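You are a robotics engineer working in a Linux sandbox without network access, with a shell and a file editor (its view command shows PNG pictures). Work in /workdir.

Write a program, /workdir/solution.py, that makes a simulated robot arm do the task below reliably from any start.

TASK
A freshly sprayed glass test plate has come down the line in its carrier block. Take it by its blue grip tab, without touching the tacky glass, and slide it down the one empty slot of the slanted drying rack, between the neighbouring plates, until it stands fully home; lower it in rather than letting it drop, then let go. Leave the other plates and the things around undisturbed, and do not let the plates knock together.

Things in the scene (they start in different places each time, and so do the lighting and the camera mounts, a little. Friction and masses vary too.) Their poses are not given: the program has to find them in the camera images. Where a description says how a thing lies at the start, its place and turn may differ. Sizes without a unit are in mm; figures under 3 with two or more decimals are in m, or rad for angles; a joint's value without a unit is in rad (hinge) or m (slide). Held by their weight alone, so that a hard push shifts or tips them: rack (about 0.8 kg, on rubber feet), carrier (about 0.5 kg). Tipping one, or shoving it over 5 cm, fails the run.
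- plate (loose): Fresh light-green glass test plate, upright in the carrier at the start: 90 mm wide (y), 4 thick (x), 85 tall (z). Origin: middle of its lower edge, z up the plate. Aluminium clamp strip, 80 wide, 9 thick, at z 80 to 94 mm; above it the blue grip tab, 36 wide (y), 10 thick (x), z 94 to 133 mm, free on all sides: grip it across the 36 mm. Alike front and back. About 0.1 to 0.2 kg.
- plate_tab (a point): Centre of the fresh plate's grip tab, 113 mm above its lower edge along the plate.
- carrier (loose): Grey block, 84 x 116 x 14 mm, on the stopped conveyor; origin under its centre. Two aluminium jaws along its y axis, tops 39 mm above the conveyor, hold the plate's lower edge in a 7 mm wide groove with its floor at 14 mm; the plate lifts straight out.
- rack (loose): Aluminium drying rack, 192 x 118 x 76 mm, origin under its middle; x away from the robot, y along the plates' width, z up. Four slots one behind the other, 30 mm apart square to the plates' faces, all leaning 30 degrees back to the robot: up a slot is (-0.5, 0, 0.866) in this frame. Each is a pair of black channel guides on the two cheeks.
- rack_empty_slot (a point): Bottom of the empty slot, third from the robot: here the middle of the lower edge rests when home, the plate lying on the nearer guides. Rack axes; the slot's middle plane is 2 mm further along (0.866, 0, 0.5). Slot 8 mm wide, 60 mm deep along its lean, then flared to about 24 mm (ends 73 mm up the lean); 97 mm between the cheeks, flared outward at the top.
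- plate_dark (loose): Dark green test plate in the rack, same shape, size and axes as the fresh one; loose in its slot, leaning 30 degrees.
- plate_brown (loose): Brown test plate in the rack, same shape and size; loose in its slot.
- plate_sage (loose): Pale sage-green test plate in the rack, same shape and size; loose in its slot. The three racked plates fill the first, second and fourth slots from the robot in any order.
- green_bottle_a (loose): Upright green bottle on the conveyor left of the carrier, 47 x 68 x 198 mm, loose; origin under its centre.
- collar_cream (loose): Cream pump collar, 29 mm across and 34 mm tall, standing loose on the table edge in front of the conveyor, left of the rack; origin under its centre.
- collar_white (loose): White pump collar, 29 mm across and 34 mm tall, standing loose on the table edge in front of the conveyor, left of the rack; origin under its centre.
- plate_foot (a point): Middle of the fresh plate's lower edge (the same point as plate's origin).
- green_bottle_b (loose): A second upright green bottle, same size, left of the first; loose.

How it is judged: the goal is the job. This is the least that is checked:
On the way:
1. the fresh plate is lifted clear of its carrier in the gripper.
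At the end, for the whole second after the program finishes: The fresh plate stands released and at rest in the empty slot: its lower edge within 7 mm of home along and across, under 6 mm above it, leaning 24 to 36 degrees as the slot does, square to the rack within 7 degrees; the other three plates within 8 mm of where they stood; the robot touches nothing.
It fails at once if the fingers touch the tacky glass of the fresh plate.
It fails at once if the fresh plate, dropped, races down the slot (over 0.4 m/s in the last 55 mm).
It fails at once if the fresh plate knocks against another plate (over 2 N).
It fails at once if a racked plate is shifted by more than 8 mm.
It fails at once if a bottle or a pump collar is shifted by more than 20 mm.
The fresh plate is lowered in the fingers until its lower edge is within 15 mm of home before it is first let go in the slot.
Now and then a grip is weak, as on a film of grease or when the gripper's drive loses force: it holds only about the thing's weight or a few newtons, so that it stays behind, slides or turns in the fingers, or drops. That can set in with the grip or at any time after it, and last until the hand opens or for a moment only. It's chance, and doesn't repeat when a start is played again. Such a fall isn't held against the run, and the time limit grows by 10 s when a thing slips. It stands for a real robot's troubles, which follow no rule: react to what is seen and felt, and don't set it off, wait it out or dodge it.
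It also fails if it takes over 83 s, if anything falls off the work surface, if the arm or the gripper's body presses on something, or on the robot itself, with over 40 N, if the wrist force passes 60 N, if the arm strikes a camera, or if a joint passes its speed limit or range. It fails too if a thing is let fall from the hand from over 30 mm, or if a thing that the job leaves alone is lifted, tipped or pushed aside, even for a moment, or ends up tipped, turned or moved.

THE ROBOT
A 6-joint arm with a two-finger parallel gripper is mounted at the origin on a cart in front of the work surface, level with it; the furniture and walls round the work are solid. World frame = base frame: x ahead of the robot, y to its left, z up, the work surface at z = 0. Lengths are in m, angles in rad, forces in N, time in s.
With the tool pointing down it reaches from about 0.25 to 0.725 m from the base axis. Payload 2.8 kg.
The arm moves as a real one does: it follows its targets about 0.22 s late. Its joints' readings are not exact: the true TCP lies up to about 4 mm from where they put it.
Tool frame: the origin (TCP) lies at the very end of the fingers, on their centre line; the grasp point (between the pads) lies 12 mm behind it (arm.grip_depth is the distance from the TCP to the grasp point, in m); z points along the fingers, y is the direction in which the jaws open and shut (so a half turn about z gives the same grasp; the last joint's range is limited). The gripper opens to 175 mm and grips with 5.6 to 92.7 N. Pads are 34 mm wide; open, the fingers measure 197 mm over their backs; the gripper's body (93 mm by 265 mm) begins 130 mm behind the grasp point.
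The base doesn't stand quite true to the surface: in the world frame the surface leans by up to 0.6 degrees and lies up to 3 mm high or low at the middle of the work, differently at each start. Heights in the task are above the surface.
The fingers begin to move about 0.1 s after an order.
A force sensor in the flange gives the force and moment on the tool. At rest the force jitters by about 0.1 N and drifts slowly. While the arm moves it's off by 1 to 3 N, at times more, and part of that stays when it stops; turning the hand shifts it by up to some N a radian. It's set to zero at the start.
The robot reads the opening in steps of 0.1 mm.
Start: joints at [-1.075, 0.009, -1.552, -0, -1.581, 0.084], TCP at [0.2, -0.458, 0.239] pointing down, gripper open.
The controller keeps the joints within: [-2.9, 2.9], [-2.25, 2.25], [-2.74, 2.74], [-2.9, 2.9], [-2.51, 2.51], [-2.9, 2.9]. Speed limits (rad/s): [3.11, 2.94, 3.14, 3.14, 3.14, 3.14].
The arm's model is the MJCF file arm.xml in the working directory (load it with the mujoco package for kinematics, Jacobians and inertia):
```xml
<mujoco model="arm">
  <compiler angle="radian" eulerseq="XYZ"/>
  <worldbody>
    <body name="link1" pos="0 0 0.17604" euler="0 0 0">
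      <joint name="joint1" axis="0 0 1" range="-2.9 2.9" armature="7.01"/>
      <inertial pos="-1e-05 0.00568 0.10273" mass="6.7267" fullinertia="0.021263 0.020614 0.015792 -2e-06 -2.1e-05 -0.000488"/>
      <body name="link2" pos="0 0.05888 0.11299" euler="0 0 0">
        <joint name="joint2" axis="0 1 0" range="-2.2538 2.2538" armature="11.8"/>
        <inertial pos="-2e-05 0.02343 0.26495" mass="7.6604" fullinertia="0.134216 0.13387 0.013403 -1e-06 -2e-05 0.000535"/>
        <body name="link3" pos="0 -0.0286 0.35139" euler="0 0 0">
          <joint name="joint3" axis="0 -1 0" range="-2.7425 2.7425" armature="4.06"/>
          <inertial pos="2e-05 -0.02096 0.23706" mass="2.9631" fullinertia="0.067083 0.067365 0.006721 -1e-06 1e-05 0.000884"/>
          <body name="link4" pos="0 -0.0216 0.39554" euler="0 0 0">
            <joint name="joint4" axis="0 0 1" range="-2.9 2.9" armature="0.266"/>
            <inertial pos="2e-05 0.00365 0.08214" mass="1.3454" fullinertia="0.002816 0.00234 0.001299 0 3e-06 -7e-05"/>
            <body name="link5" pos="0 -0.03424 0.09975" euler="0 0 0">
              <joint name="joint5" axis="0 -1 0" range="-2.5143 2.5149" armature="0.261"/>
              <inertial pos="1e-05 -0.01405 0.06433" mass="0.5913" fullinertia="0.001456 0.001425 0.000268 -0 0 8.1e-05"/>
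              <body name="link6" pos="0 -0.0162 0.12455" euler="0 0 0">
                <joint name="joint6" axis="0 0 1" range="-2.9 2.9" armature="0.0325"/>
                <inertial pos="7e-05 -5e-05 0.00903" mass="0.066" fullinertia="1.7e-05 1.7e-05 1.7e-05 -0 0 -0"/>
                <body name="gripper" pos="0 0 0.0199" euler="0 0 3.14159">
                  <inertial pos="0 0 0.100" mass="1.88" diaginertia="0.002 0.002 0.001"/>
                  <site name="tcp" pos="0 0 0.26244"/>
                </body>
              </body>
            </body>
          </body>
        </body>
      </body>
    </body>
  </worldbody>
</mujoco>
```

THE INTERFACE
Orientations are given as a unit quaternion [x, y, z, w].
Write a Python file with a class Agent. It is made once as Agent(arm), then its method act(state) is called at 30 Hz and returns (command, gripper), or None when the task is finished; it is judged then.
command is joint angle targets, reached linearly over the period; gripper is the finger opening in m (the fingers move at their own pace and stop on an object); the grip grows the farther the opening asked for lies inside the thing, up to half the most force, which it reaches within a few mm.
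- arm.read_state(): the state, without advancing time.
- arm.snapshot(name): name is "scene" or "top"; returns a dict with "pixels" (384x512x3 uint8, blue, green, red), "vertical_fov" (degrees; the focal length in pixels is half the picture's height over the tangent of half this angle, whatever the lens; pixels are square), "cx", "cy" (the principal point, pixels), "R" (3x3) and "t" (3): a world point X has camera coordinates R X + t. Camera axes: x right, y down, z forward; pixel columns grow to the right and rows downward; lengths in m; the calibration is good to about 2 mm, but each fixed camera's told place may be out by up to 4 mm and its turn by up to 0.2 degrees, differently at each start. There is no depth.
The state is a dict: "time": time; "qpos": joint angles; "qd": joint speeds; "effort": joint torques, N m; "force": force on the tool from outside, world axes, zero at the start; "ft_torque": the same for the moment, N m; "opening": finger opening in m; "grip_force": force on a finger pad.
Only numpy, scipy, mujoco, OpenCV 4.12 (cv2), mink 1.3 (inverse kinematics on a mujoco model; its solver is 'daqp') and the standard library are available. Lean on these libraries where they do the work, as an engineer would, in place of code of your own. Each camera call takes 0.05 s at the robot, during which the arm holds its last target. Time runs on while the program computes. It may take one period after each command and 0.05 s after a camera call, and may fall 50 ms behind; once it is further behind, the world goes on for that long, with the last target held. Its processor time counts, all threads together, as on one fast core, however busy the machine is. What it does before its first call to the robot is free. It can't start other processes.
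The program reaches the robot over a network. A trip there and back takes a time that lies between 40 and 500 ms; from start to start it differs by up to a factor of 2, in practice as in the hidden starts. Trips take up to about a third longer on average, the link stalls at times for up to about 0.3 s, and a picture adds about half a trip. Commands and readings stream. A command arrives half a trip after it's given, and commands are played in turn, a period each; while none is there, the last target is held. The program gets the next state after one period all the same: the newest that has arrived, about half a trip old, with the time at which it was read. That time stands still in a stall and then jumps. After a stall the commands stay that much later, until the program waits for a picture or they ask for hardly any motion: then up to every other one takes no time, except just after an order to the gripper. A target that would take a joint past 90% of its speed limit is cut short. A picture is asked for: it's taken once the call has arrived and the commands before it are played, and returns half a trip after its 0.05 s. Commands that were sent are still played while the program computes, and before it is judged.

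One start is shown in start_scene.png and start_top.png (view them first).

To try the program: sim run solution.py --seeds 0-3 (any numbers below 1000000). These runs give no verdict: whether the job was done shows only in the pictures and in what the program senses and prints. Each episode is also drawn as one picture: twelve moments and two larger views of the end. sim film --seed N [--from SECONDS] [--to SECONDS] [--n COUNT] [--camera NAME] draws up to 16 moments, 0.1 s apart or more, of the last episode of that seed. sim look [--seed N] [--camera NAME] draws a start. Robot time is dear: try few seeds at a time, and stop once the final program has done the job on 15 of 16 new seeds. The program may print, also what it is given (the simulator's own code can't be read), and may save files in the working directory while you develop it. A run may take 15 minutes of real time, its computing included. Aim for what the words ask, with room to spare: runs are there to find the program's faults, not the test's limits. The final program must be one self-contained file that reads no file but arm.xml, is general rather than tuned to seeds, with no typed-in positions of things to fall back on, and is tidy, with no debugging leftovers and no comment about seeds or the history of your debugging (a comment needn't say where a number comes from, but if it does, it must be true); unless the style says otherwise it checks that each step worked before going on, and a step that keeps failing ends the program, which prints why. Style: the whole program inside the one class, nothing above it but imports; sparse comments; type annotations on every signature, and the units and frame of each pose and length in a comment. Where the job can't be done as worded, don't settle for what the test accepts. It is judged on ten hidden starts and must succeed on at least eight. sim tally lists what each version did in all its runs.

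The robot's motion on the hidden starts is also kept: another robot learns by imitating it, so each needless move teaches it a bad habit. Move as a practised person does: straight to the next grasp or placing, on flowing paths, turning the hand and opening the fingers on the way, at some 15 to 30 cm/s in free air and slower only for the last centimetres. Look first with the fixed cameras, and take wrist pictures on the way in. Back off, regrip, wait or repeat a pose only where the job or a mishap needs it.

View /workdir/start_scene.png

View /workdir/start_top.png

```bash
cd /workdir; ls -la; cat arm.xml | head -5; sim --help; sim run --help; sim look --help; sim film --help; nproc; python -V
```

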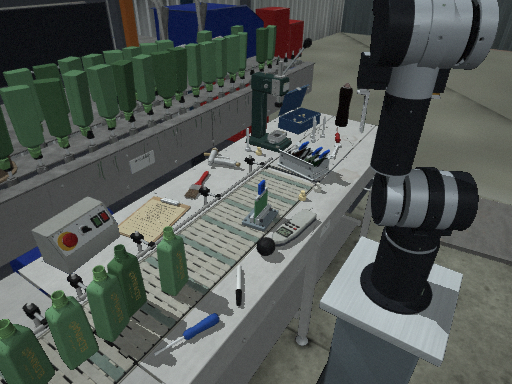

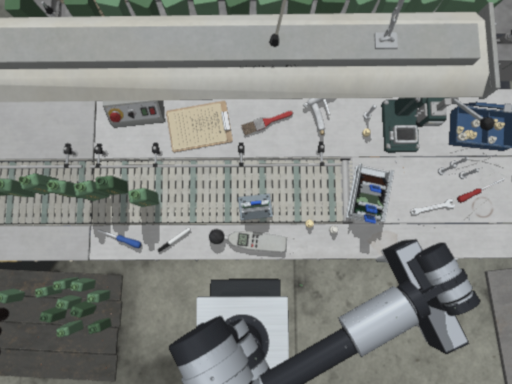

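```text
total 592
drwxr-xr-x  3 agent agent   4096 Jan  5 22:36 .
drwxr-xr-x 23 root  root    4096 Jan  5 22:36 ..
-rw-r--r--  1 agent agent   2090 Jan  1  1970 arm.xml
drwxr-xr-x  2 agent agent   4096 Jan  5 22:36 pics
-rw-r--r--  1 agent agent 352214 Jan  1  1970 start_scene.png
-rw-r--r--  1 agent agent 233829 Jan  1  1970 start_top.png
<mujoco model="arm">
  <compiler angle="radian" eulerseq="XYZ"/>
  <worldbody>
    <body name="link1" pos="0 0 0.17604" euler="0 0 0">
      <joint name="joint1" axis="0 0 1" range="-2.9 2.9" armature="7.01"/>
usage: sim [-h] {run,look,film,tally} ...

positional arguments:
  {run,look,film,tally}

options:
  -h, --help            show this help message and exit
usage: sim run [-h] [--seeds SEEDS] [--film] program

positional arguments:
  program

options:
  -h, --help     show this help message and exit
  --seeds SEEDS
  --film
usage: sim look [-h] [--seed SEED] [--camera CAMERA]

options:
  -h, --help       show this help message and exit
  --seed SEED
  --camera CAMERA
usage: sim film [-h] [--seed SEED] [--from START] [--to STOP] [--n N]
                [--camera CAMERA]

options:
  -h, --help       show this help message and exit
  --seed SEED
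  --from START
  --to STOP
  --n N
  --camera CAMERA
4
Python 3.13.15
```

```bash
cd /workdir; mkdir -p data; cat > grab.py <<'E'
import pickle, time, os, numpy as np
class Agent:
    def __init__(s, arm):
        d={n:arm.snapshot(n) for n in ("scene","top")}
        d2={n:arm.snapshot(n) for n in ("scene","top")}
        st=arm.read_state()
        k=int(d['top']['pixels'].sum())
        pickle.dump((d,d2,st),open(f'/workdir/data/g{k}.pkl','wb'))
        print('KEY',k,st)
        for n in d: print(n,{a:b for a,b in d[n].items() if a!='pixels'}, -np.array(d[n]['R']).T@d[n]['t'])
        print([a for a in dir(arm) if a[0]!='_'])
    def act(s,st): return None
E
time sim run grab.py --seeds 0-7; sim look --seed 1; ls pics data
```

```text
seed 0: ran (3.05 s)
  peaks (forces smoothed over 0.04 s; joint_speed as a share of its limit): {'wrist_N': 0.03, 'joint_speed': 0.0}
  printed:
    KEY 81564661 {'time': 1.6333, 'qpos': array([-1.07541336e+00,  8.92131716e-03, -1.55300156e+00,  1.16513654e-04,
           -1.58090341e+00,  8.36078937e-02]), 'qd': array([-3.80363877e-05, -1.37509478e-03, -6.30376728e-04, -8.61354881e-04,
            2.64524801e-03, -1.77698117e-03]), 'effort': array([-8.94344906e-02, -2.59584708e+01,  2.56739766e+01, -1.20342209e+00,
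            8.16943298e-03, -1.74578954e-02]), 'force': array([-0.15174869, -0.23934427,  0.27119548]), 'ft_torque': array([-0.01113483, -0.00097916, -0.00159342]), 'grip_force': 0.0, 'opening': 0.175001}
    scene {'vertical_fov': 55.97585754407343, 'cx': 253.4324610592485, 'cy': 190.4737001740639, 'R': array([[-0.85215404, -0.52272814, -0.02426491],
           [-0.27408854,  0.48536013, -0.83024154],
           [ 0.44576784, -0.70084295, -0.55687539]]), 't': array([0.38064452, 0.22621686, 0.98424781])} [-0.05237481  0.77898009  0.74515432]
    top {'vertical_fov': 48.25925420216585, 'cx': 249.16694006341308, 'cy': 194.8944669200869, 'R': array([[ 0.00405684, -0.99998575, -0.00347125],
           [-0.99030153, -0.00353542, -0.13888984],
           [ 0.13887559,  0.00400104, -0.99030175]]), 't': array([-0.00683236,  0.50660211,  1.47725635])} [ 0.29656172 -0.01095177  1.53326773]
    ['MotionError', 'grip_depth', 'read_state', 'snapshot']
seed 1: ran (3.2 s)
  peaks (forces smoothed over 0.04 s; joint_speed as a share of its limit): {'wrist_N': 0.03, 'joint_speed': 0.0}
  printed:
    KEY 83628341 {'time': 1.7417, 'qpos': array([-1.07539720e+00,  8.92275878e-03, -1.55300430e+00,  1.08073688e-04,
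           -1.58089596e+00,  8.35994202e-02]), 'qd': array([ 2.50694714e-03, -9.54387459e-04,  2.08804831e-03, -2.90509512e-03,
           -9.97176261e-05, -4.58945526e-04]), 'effort': array([ 1.26506907e-01, -3.76229768e+01,  2.56712668e+01, -1.15747839e+00,
            7.10317677e-04,  2.23821862e-02]), 'force': array([-0.12946495, -0.20631173,  0.11748488]), 'ft_torque': array([ 0.00400232,  0.0047749 , -0.00765077]), 'grip_force': 0.0, 'opening': 0.175001}
    scene {'vertical_fov': 55.97585754407343, 'cx': 253.4324610592485, 'cy': 190.4737001740639, 'R': array([[-0.8291726 , -0.55898188,  0.00347395],
           [-0.31530516,  0.46256204, -0.82862477],
           [ 0.46157931, -0.68816831, -0.55979364]]), 't': array([0.41960053, 0.23791118, 0.98351338])} [-0.03103355  0.80132315  0.74624596]
    top {'vertical_fov': 48.25925420216585, 'cx': 249.16694006341308, 'cy': 194.8944669200869, 'R': array([[-0.01922249, -0.99980003,  0.00551242],
           [-0.9939201 ,  0.01851102, -0.1085365 ],
           [ 0.10841276, -0.00756525, -0.99407718]]), 't': array([-0.01547013,  0.47549856,  1.48607401])} [ 0.31120082 -0.01302648  1.52896649]
    ['MotionError', 'grip_depth', 'read_state', 'snapshot']
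seed 2: ran (3.1 s)
  peaks (forces smoothed over 0.04 s; joint_speed as a share of its limit): {'wrist_N': 0.05, 'joint_speed': 0.0}
  printed:
    KEY 82509646 {'time': 1.675, 'qpos': array([-1.07538526e+00,  8.91388791e-03, -1.55301457e+00,  1.08113542e-04,
           -1.58090345e+00,  8.36006055e-02]), 'qd': array([ 0.00126659,  0.00075401, -0.00039782, -0.00126112,  0.00036703,
           -0.00147328]), 'effort': array([-1.43058644e-01, -3.74224546e+01,  2.56115474e+01, -1.24747274e+00,
            7.46842458e-03,  1.47738363e-02]), 'force': array([ 0.02454281, -0.11085366,  0.18710498]), 'ft_torque': array([-0.01283443,  0.0086177 ,  0.00348067]), 'grip_force': 0.0, 'opening': 0.175001}
    scene {'vertical_fov': 55.97585754407343, 'cx': 253.4324610592485, 'cy': 190.4737001740639, 'R': array([[-0.83451727, -0.55097513, -0.00270803],
           [-0.30806797,  0.47066913, -0.82677971],
           [ 0.45680965, -0.68912769, -0.56251931]]), 't': array([0.38131742, 0.23908206, 0.98447565])} [-0.05784848  0.7759973   0.75248738]
    top {'vertical_fov': 48.25925420216585, 'cx': 249.16694006341308, 'cy': 194.8944669200869, 'R': array([[-0.02888049, -0.99949639, -0.01314883],
           [-0.99021422,  0.0304041 , -0.13620347],
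           [ 0.13653466,  0.00908653, -0.99059362]]), 't': array([-0.00267712,  0.49009076,  1.50062489])} [ 0.28033022 -0.03121202  1.55322631]
    ['MotionError', 'grip_depth', 'read_state', 'snapshot']
seed 3: ran (3.18 s)
  peaks (forces smoothed over 0.04 s; joint_speed as a share of its limit): {'wrist_N': 0.02, 'joint_speed': 0.0}
  printed:
    KEY 83093932 {'time': 1.75, 'qpos': array([-1.07539470e+00,  8.92892117e-03, -1.55221374e+00,  1.23160703e-04,
           -1.58090291e+00,  8.35991530e-02]), 'qd': array([-0.00339746, -0.00016533,  0.00162864,  0.00087256, -0.00138105,
            0.00258928]), 'effort': array([ -0.2198298 , -26.18601017,  31.49850937,  -1.26361692,
             0.07271284,   0.04353517]), 'force': array([-0.04035687, -0.16875081,  0.15092005]), 'ft_torque': array([-0.00370537,  0.01256325,  0.00906723]), 'grip_force': 0.0, 'opening': 0.175001}
    scene {'vertical_fov': 55.97585754407343, 'cx': 253.4324610592485, 'cy': 190.4737001740639, 'R': array([[-0.82652695, -0.56281908,  0.00937479],
           [-0.31783948,  0.45288763, -0.83298911],
           [ 0.46457644, -0.69146763, -0.55320995]]), 't': array([0.39226173, 0.24703893, 0.98540954])} [-0.05506444  0.79027031  0.74724173]
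    top {'vertical_fov': 48.25925420216585, 'cx': 249.16694006341308, 'cy': 194.8944669200869, 'R': array([[-0.01244129, -0.99989263, -0.00774163],
           [-0.99101071,  0.01336141, -0.13311364],
           [ 0.13320279,  0.00601593, -0.99107054]]), 't': array([-0.0099491 ,  0.48667136,  1.49387199])} [ 0.28318483 -0.02543767  1.5452381 ]
    ['MotionError', 'grip_depth', 'read_state', 'snapshot']
seed 4: ran (3.03 s)
  peaks (forces smoothed over 0.04 s; joint_speed as a share of its limit): {'wrist_N': 0.03, 'joint_speed': 0.0}
  printed:
    KEY 80398783 {'time': 1.6167, 'qpos': array([-1.07539629e+00,  8.92832125e-03, -1.55220401e+00,  1.09250822e-04,
           -1.58090219e+00,  8.35901773e-02]), 'qd': array([ 0.00182025,  0.0007069 , -0.00105639, -0.0003339 , -0.00254143,
            0.00089916]), 'effort': array([ 1.70119413e-01, -2.60630183e+01,  3.14737999e+01, -1.30132349e+00,
           -1.10209285e-02, -3.77473811e-03]), 'force': array([-0.28728539, -0.21286178, -0.05503047]), 'ft_torque': array([ 0.00509643, -0.00736061,  0.00699334]), 'grip_force': 0.0, 'opening': 0.175001}
    scene {'vertical_fov': 55.97585754407343, 'cx': 253.4324610592485, 'cy': 190.4737001740639, 'R': array([[-0.83560154, -0.54920181,  0.01214254],
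           [-0.31848919,  0.46632942, -0.82528874],
           [ 0.44758764, -0.69347981, -0.56458042]]), 't': array([0.40246549, 0.24590446, 1.00771788])} [-0.03642337  0.8051943   0.76699301]
    top {'vertical_fov': 48.25925420216585, 'cx': 249.16694006341308, 'cy': 194.8944669200869, 'R': array([[-0.03137211, -0.99949064,  0.00585176],
           [-0.99038648,  0.03029614, -0.13496946],
           [ 0.13472343, -0.01002978, -0.99083248]]), 't': array([-0.01191146,  0.51308698,  1.4732927 ])} [ 0.30929368 -0.01267314  1.52910704]
    ['MotionError', 'grip_depth', 'read_state', 'snapshot']
seed 5: ran (3.0 s)
  peaks (forces smoothed over 0.04 s; joint_speed as a share of its limit): {'wrist_N': 0.04, 'joint_speed': 0.0}
  printed:
    KEY 80689081 {'time': 1.575, 'qpos': array([-1.07540471e+00,  8.91972305e-03, -1.55220635e+00,  1.13472673e-04,
           -1.58090578e+00,  8.36029057e-02]), 'qd': array([ 0.00139401,  0.00013511, -0.00211091,  0.00146564, -0.0062099 ,
            0.00270119]), 'effort': array([-1.46472891e-01, -2.58719804e+01,  3.13903870e+01, -1.20579968e+00,
           -1.52783943e-02, -2.76774992e-02]), 'force': array([-0.42215247, -0.45151953,  0.10279075]), 'ft_torque': array([-0.01694161,  0.00524197, -0.01187757]), 'grip_force': 0.0, 'opening': 0.175001}
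    scene {'vertical_fov': 55.97585754407343, 'cx': 253.4324610592485, 'cy': 190.4737001740639, 'R': array([[-0.83006086, -0.55745304, -0.01565496],
           [-0.28899175,  0.45398512, -0.8428412 ],
           [ 0.47695151, -0.69508533, -0.53793461]]), 't': array([0.42085899, 0.25103735, 0.98187082])} [-0.04641847  0.80312591  0.74635544]
    top {'vertical_fov': 48.25925420216585, 'cx': 249.16694006341308, 'cy': 194.8944669200869, 'R': array([[-0.01839298, -0.99980168, -0.00763561],
           [-0.98922617,  0.0193067 , -0.14511663],
           [ 0.14523527,  0.00488422, -0.98938509]]), 't': array([-0.01125795,  0.49745382,  1.49743579])} [ 0.27440678 -0.02817372  1.55364351]
    ['MotionError', 'grip_depth', 'read_state', 'snapshot']
seed 6: ran (3.13 s)
  peaks (forces smoothed over 0.04 s; joint_speed as a share of its limit): {'wrist_N': 0.03, 'joint_speed': 0.0}
  printed:
    KEY 79770916 {'time': 1.7083, 'qpos': array([-1.07540914e+00,  8.91749421e-03, -1.55220236e+00,  1.15269475e-04,
           -1.58090427e+00,  8.35980394e-02]), 'qd': array([ 0.00271226, -0.00142026, -0.00067754,  0.00051738,  0.00351042,
           -0.00081276]), 'effort': array([ 1.20857957e-01, -3.75350236e+01,  3.15363149e+01, -1.61174129e+00,
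           -3.37639320e-02, -2.79278388e-02]), 'force': array([0.38776352, 0.28979484, 0.02982358]), 'ft_torque': array([0.01028027, 0.00226671, 0.00524097]), 'grip_force': 0.0, 'opening': 0.175001}
    scene {'vertical_fov': 55.97585754407343, 'cx': 253.4324610592485, 'cy': 190.4737001740639, 'R': array([[-0.84529276, -0.53413273, -0.01350494],
           [-0.28779418,  0.4764541 , -0.8307623 ],
           [ 0.45017182, -0.69835072, -0.55646349]]), 't': array([0.41681015, 0.24707878, 1.00674012])} [-0.02977159  0.80796793  0.77110685]
    top {'vertical_fov': 48.25925420216585, 'cx': 249.16694006341308, 'cy': 194.8944669200869, 'R': array([[ 0.02293104, -0.99972921, -0.00395914],
           [-0.99190772, -0.02225663, -0.12499489],
           [ 0.12487293,  0.00679336, -0.99214949]]), 't': array([-0.03730981,  0.48538603,  1.50907671])} [ 0.29387087 -0.03674836  1.55775274]
    ['MotionError', 'grip_depth', 'read_state', 'snapshot']
seed 7: ran (3.17 s)
  peaks (forces smoothed over 0.04 s; joint_speed as a share of its limit): {'wrist_N': 0.03, 'joint_speed': 0.0}
  printed:
    KEY 79741702 {'time': 1.7333, 'qpos': array([-1.07539446e+00,  8.92888258e-03, -1.55219899e+00,  1.26861163e-04,
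           -1.58090666e+00,  8.36007348e-02]), 'qd': array([ 0.00234178,  0.00025138, -0.00062787,  0.00038384, -0.0016448 ,
           -0.00013244]), 'effort': array([ -0.3064288 , -25.90334176,  31.46346773,  -1.701632  ,
            -0.07006924,   0.0662597 ]), 'force': array([-0.18061008, -0.12266927,  0.25180113]), 'ft_torque': array([ 0.01093654, -0.00380769, -0.00331685]), 'grip_force': 0.0, 'opening': 0.175001}
    scene {'vertical_fov': 55.97585754407343, 'cx': 253.4324610592485, 'cy': 190.4737001740639, 'R': array([[-0.83004217, -0.55736308, -0.01940091],
           [-0.28251149,  0.45020932, -0.84705303],
           [ 0.48085056, -0.69760875, -0.53115419]]), 't': array([0.39274249, 0.25635499, 0.9728134 ])} [-0.06936181  0.7821299   0.74147975]
    top {'vertical_fov': 48.25925420216585, 'cx': 249.16694006341308, 'cy': 194.8944669200869, 'R': array([[-0.01663117, -0.99975476,  0.01462296],
           [-0.99180236,  0.01464219, -0.1269397 ],
           [ 0.12669445, -0.01661425, -0.99180264]]), 't': array([-0.0336672 ,  0.48456636,  1.47446639])} [ 0.29322742 -0.01625691  1.52438268]
    ['MotionError', 'grip_depth', 'read_state', 'snapshot']
8 run
picture: /workdir/pics/look_1.png
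data:
g79741702.pkl
g79770916.pkl
g80398783.pkl
g80689081.pkl
g81564661.pkl
g82509646.pkl
g83093932.pkl
g83628341.pkl

pics:
look_1.png

real	0m24.965s
user	0m0.025s
sys	0m0.009s
```

```bash
cd /workdir; i=0; for k in 81564661 83628341 82509646 83093932 80398783 80689081 79770916 79741702; do mv data/g$k.pkl data/s$i.pkl; i=$((i+1)); done
cat > v.py <<'E'
import pickle,cv2,numpy as np
def load(i): return pickle.load(open(f'data/s{i}.pkl','rb'))
def proj(c,X):
    f=192/np.tan(np.radians(c['vertical_fov']/2)); P=np.asarray(X)@c['R'].T+c['t']
    return P[...,:2]/P[...,2:]*f+[c['cx'],c['cy']]
def crop(c,X,h,z,it=cv2.INTER_CUBIC):
    u,v=proj(c,X).astype(int)
    return cv2.resize(c['pixels'][v-h:v+h,u-h:u+h],None,fx=z,fy=z,interpolation=it)
if __name__=='__main__':
  for nm,X in (('rack',[.5,-.44,.06]),('car',[.47,-.03,.06])):
    rows=[]
    for g in (range(4),range(4,8)):
      for n in ('scene','top'):
        rows.append(np.hstack([crop(load(i)[0][n],X,48,4) for i in g]))
    cv2.imwrite(f'pics/{nm}.png',np.vstack(rows))
  d,d2,_=load(0)
  print(np.std(d['top']['pixels'].astype(float)-d2['top']['pixels']))
  cv2.imwrite('pics/z.png',np.vstack([np.hstack([crop(d[n],X,40,10) for n in d]) for X in ([.5,-.44,.06],[.47,-.03,.06])]))
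E
python v.py
```

View /workdir/pics/rack.png

View /workdir/pics/car.png

View /workdir/pics/z.png

View /workdir/pics/look_1.png

```text
0.6019136406049282
```

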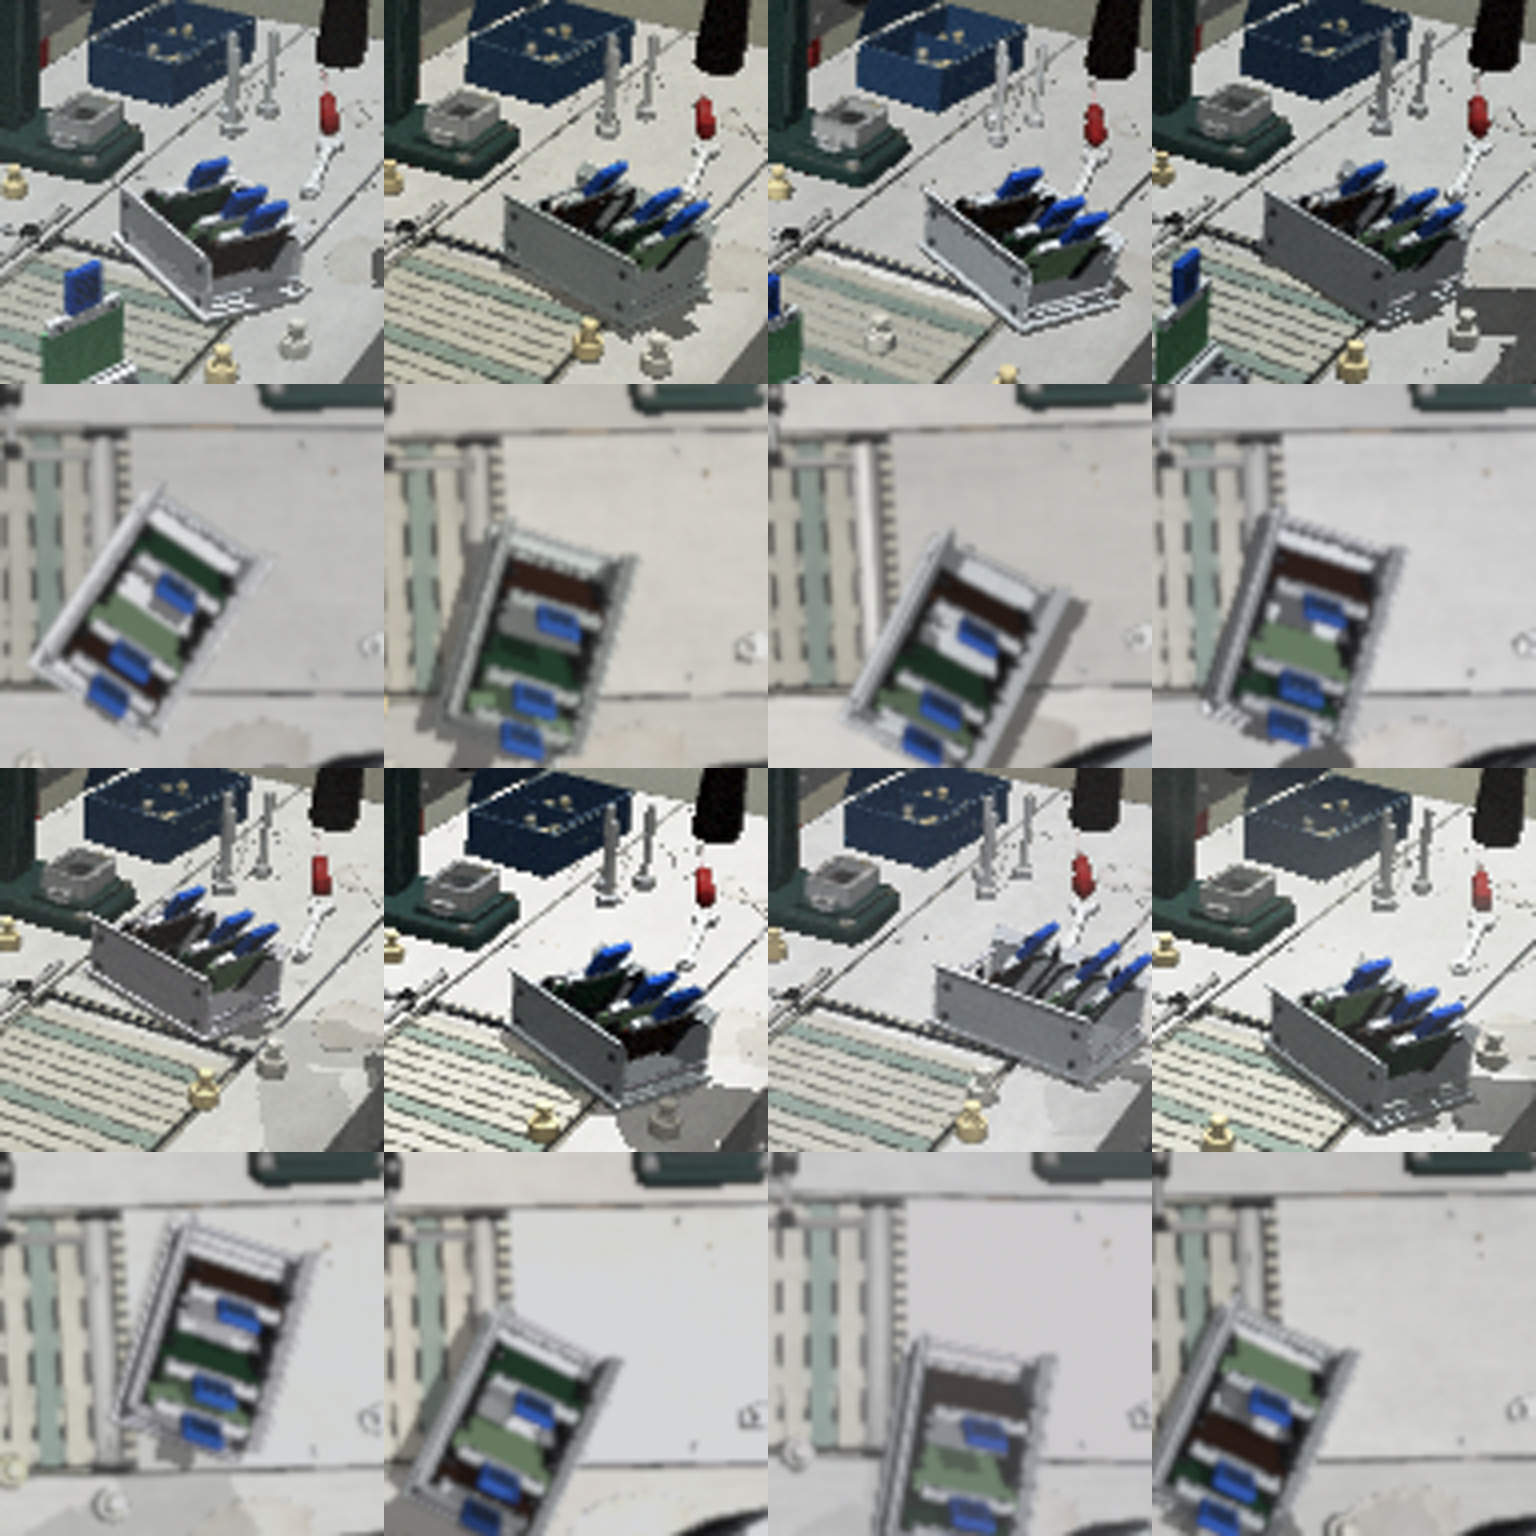

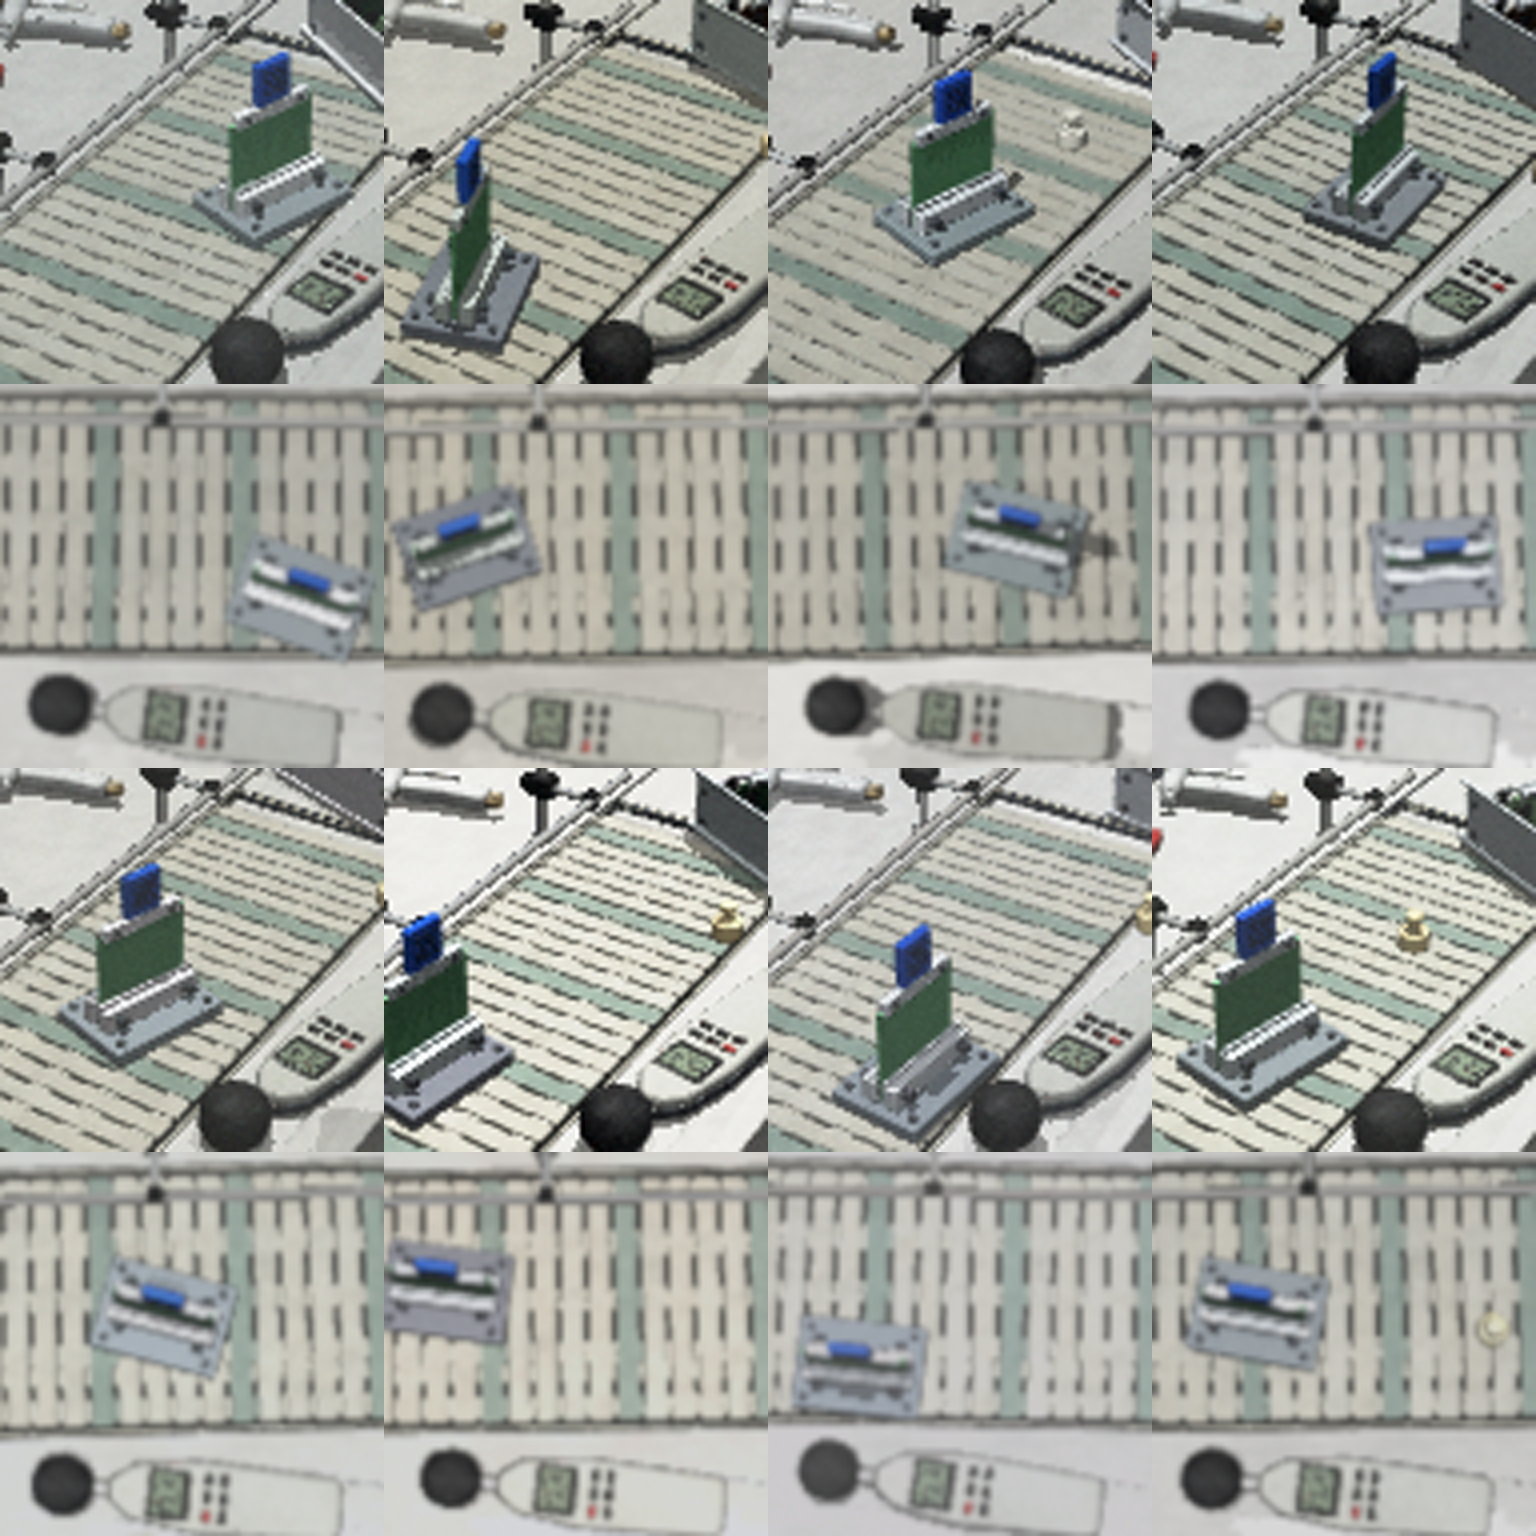

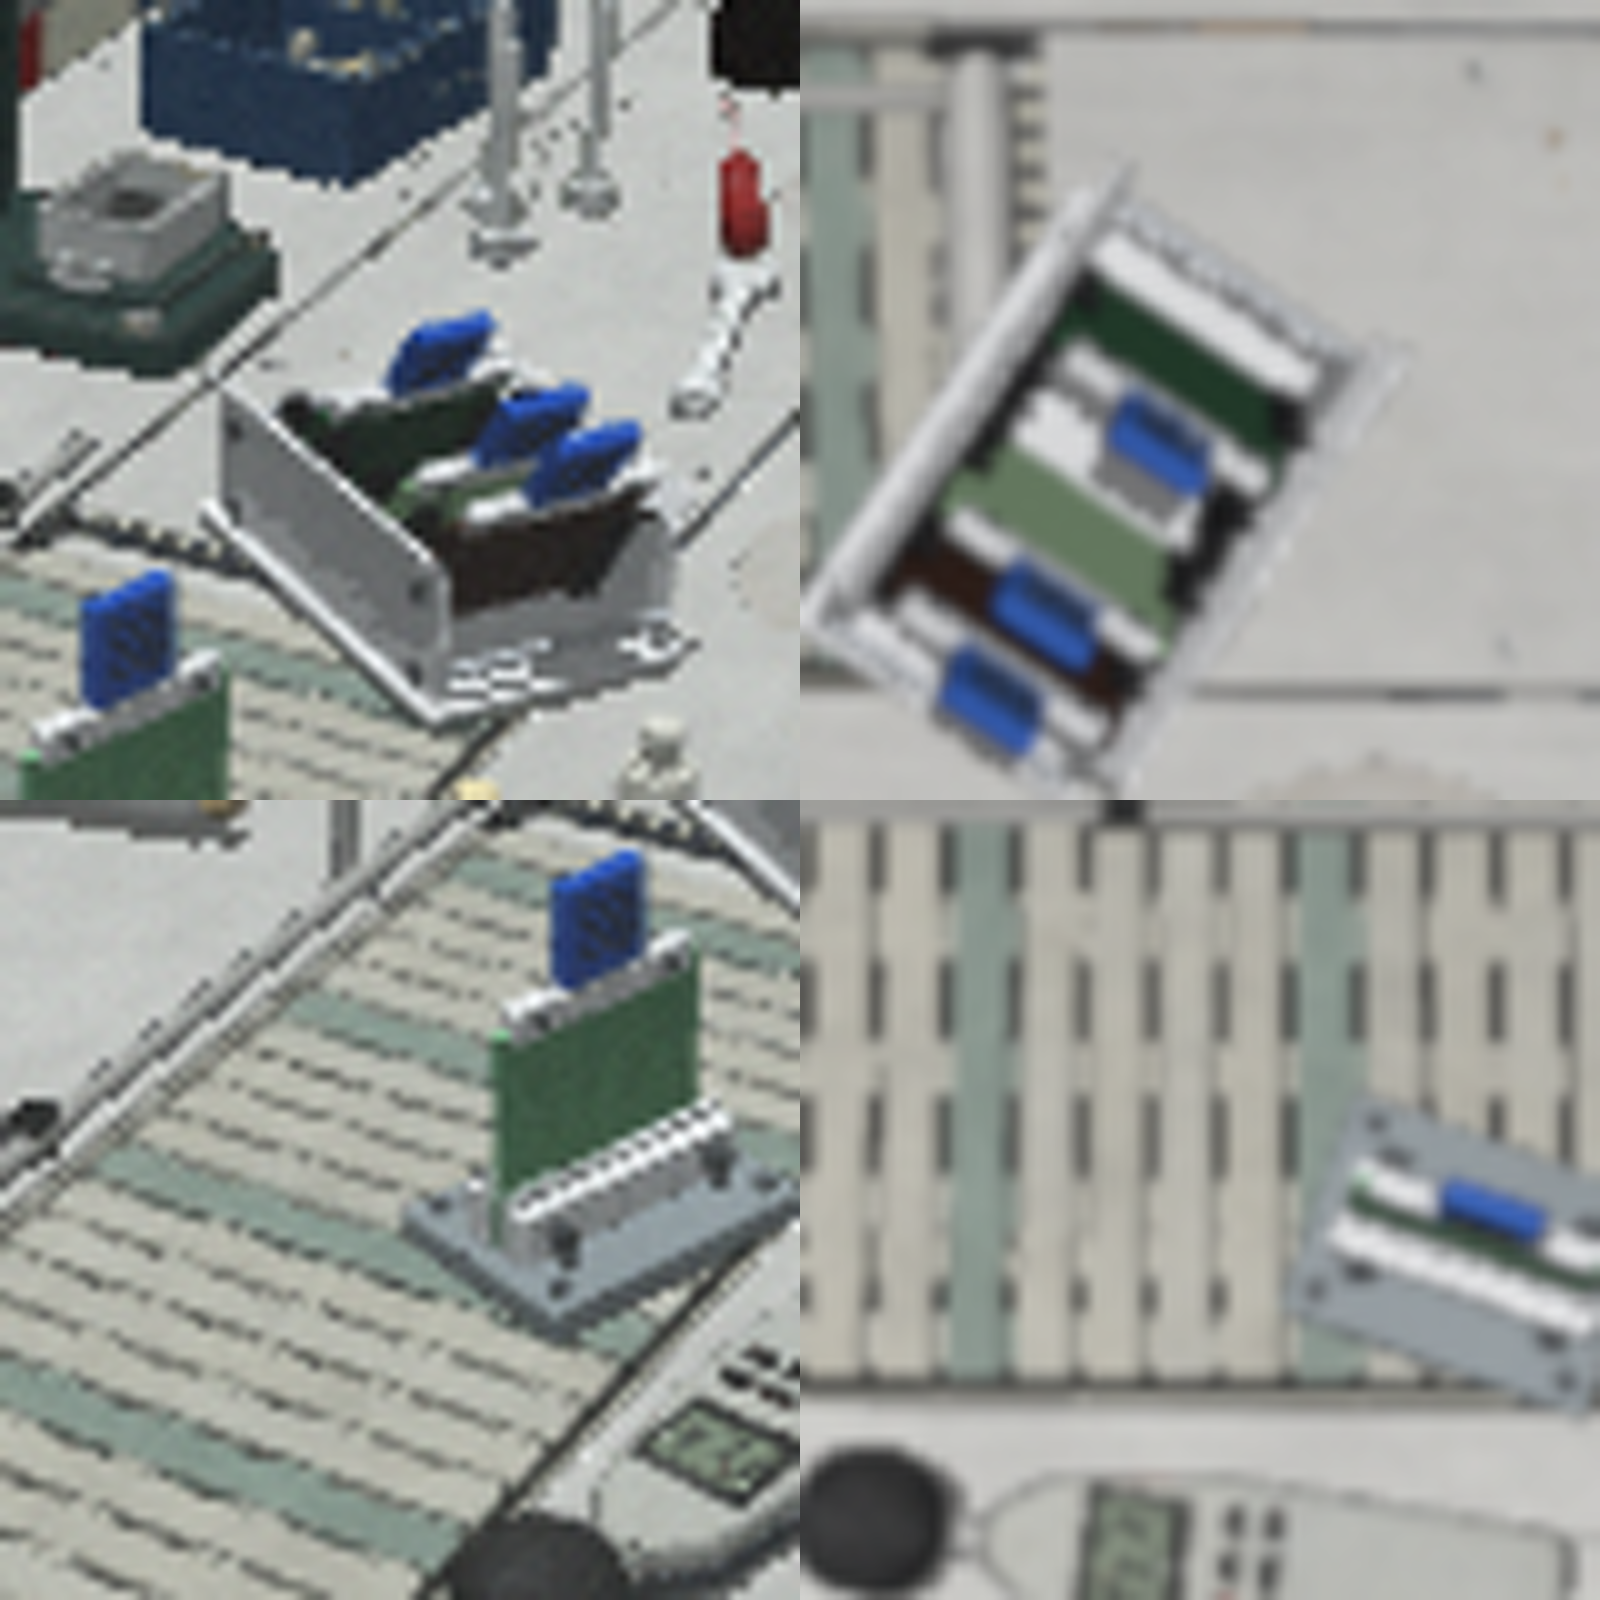

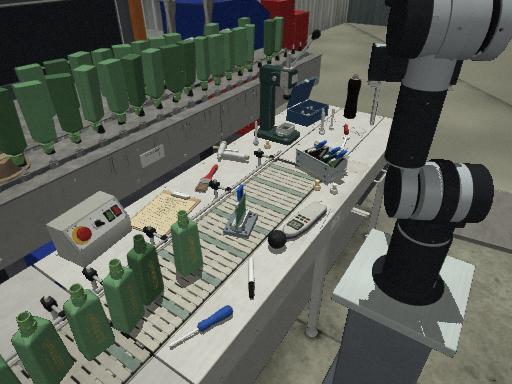

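```bash
cd /workdir; cat > d.py <<'E'
from v import *
for i in range(3):
    c=load(i)[0]['top']; g=c['pixels'].astype(float).mean(2)
    for X in (0.285,):
      xs=np.r_[130:380:6, 2:120:6, 470:510:4]; ys=[]
      for x in xs:
        a,b=proj(c,[[X,.8,0],[X,-.8,0]]); y0=int(a[1]+(x-a[0])*(b[1]-a[1])/(b[0]-a[0]))
        p=-np.diff(g[y0-8:y0+9,x-1:x+2].mean(1)); k=np.clip(p.argmax(),1,14)
        ys.append(y0-8+k+.5*(p[k-1]-p[k+1])/(p[k-1]-2*p[k]+p[k+1]))
      ys=np.array(ys); o=np.argsort(xs); from scipy.stats import theilslopes
      m,b=theilslopes(ys,xs)[:2]; print(np.round((ys-m*xs-b)[o],1))
for i in range(8):
  for n,c in load(i)[0].items():
    p=c['pixels'].astype(float); b=p[...,0]-p[...,1:].max(2)
    m=((b>25)&(b>.3*p[...,0])).astype(np.uint8)
    k,l,s,ce=cv2.connectedComponentsWithStats(m)
    print(i,n,[(tuple(ce[j].round().astype(int).tolist()),int(s[j,4]),p[l==j].mean(0).astype(int).tolist()) for j in range(1,k) if s[j,4]>12]) if n=='top' or i==6 else 0
d=load(0)[0]
cv2.imwrite('pics/z.png',np.vstack([cv2.resize(d[n]['pixels'],None,fx=3,fy=3,interpolation=cv2.INTER_NEAREST)[200:1000] for n in d]))
E
python d.py
```

View /workdir/pics/z.png

```text
[ 1.1  1.1  0.7  0.8  0.4  0.3  0.5  0.3  0.3  0.2  0.3  0.3  1.4  0.3
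  0.2  0.1  0.2  0.2  0.2  0.1  0.3  0.3  0.3  0.3  0.3  0.2  0.2  0.1
  0.2  0.2  0.   0.  -0.1  0.   0.1  0.  -0.  -0.1  0.1  0.1  0.4  0.4
  0.4  0.3  0.5  0.4  0.4  0.7  0.8  1.5  0.5  0.4  1.   0.3  0.2  0.1
  0.   0.1  0.1  1.2  0.4 -1.2  0.4  0.5  0.5  0.7  0.7  0.5  0.3  0.3
  0.3  0.3]
[ 1.2  1.1  1.2  0.3  0.4  0.5  0.5  0.5  0.6  0.5  0.3  1.   0.3  0.3
  0.3  0.2  0.3  0.3  0.1  0.1  0.1  0.2  0.3  0.3  0.2  0.3 -0.1 -0.1
 -0.2  0.1  0.2  0.4  0.3  0.3  0.1 -0.1 -0.1 -0.2  0.4  0.2  0.3  0.3
 -9.  -8.3 -7.8 -7.4  0.4  0.7  0.4  0.6  0.4  0.6  0.1  0.  -0.1  0.2
  0.4  0.5  0.5  0.7  0.7  0.4  0.7  0.7  0.5  0.3  0.4  0.2  0.3  0.5
  0.6  0.5]
[ 1.2  1.5  0.7  0.6  0.1  0.2  0.1  0.1  0.1  0.1  0.2  0.3  0.3  0.
  0.1  0.2  0.1  0.1 -0.  -0.1  0.2  0.1  0.   0.1  0.1 -0.   0.1  0.
 -0.  -0.1  0.   0.1 -0.2 -0.  -0.1 -0.   0.  -0.  -0.1  0.  -0.1 -0.
  0.1  0.1 -0.   0.1  0.2  0.3  0.4  0.3  0.1  0.4  0.5  0.2 -0.2 -0.1
  0.1  0.5  0.5  0.2  0.1 -0.1  0.2  0.  -0.   0.1  0.2  0.3  0.4  0.5
  0.3  0.2]
0 top [((369, 200), 49, [136, 77, 51]), ((285, 205), 34, [154, 90, 61]), ((358, 218), 64, [122, 68, 44]), ((353, 226), 58, [127, 74, 49]), ((135, 240), 118, [143, 89, 62])]
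1 top [((220, 182), 35, [160, 95, 63]), ((364, 196), 62, [133, 78, 51]), ((358, 215), 67, [134, 79, 51]), ((355, 225), 71, [134, 80, 54]), ((129, 235), 113, [145, 92, 63])]
2 top [((267, 184), 32, [150, 86, 59]), ((373, 203), 44, [128, 72, 49]), ((364, 221), 53, [124, 70, 45]), ((359, 229), 48, [125, 70, 48]), ((135, 238), 104, [147, 91, 63])]
3 top [((278, 190), 28, [168, 102, 71]), ((365, 197), 55, [122, 71, 48]), ((359, 216), 71, [118, 68, 44]), ((355, 226), 60, [118, 70, 48]), ((136, 237), 111, [150, 92, 64])]
4 top [((379, 186), 52, [135, 78, 50]), ((242, 194), 33, [163, 99, 64]), ((373, 205), 59, [129, 75, 47]), ((370, 215), 51, [126, 73, 47]), ((129, 248), 124, [154, 95, 65])]
5 top [((216, 181), 33, [162, 94, 63]), ((357, 206), 53, [132, 74, 50]), ((348, 225), 71, [117, 64, 41]), ((343, 234), 40, [94, 54, 36]), ((134, 240), 110, [153, 95, 65])]
6 scene [((180, 23), 1131, [77, 30, 19]), ((229, 19), 1581, [65, 27, 18]), ((153, 23), 128, [69, 28, 18]), ((327, 147), 29, [132, 71, 50]), ((342, 152), 31, [127, 69, 49]), ((350, 155), 29, [133, 69, 48]), ((250, 203), 70, [125, 67, 48]), ((37, 265), 383, [105, 44, 30]), ((216, 323), 339, [156, 86, 55])]
6 top [((221, 199), 25, [167, 105, 82]), ((372, 215), 41, [143, 88, 71]), ((131, 232), 108, [155, 97, 72]), ((368, 236), 50, [137, 84, 65]), ((366, 246), 42, [138, 84, 67])]
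7 top [((222, 184), 37, [159, 91, 62]), ((345, 203), 64, [128, 72, 48]), ((336, 221), 74, [124, 67, 42]), ((332, 231), 68, [127, 71, 48]), ((124, 237), 125, [144, 88, 61])]
```

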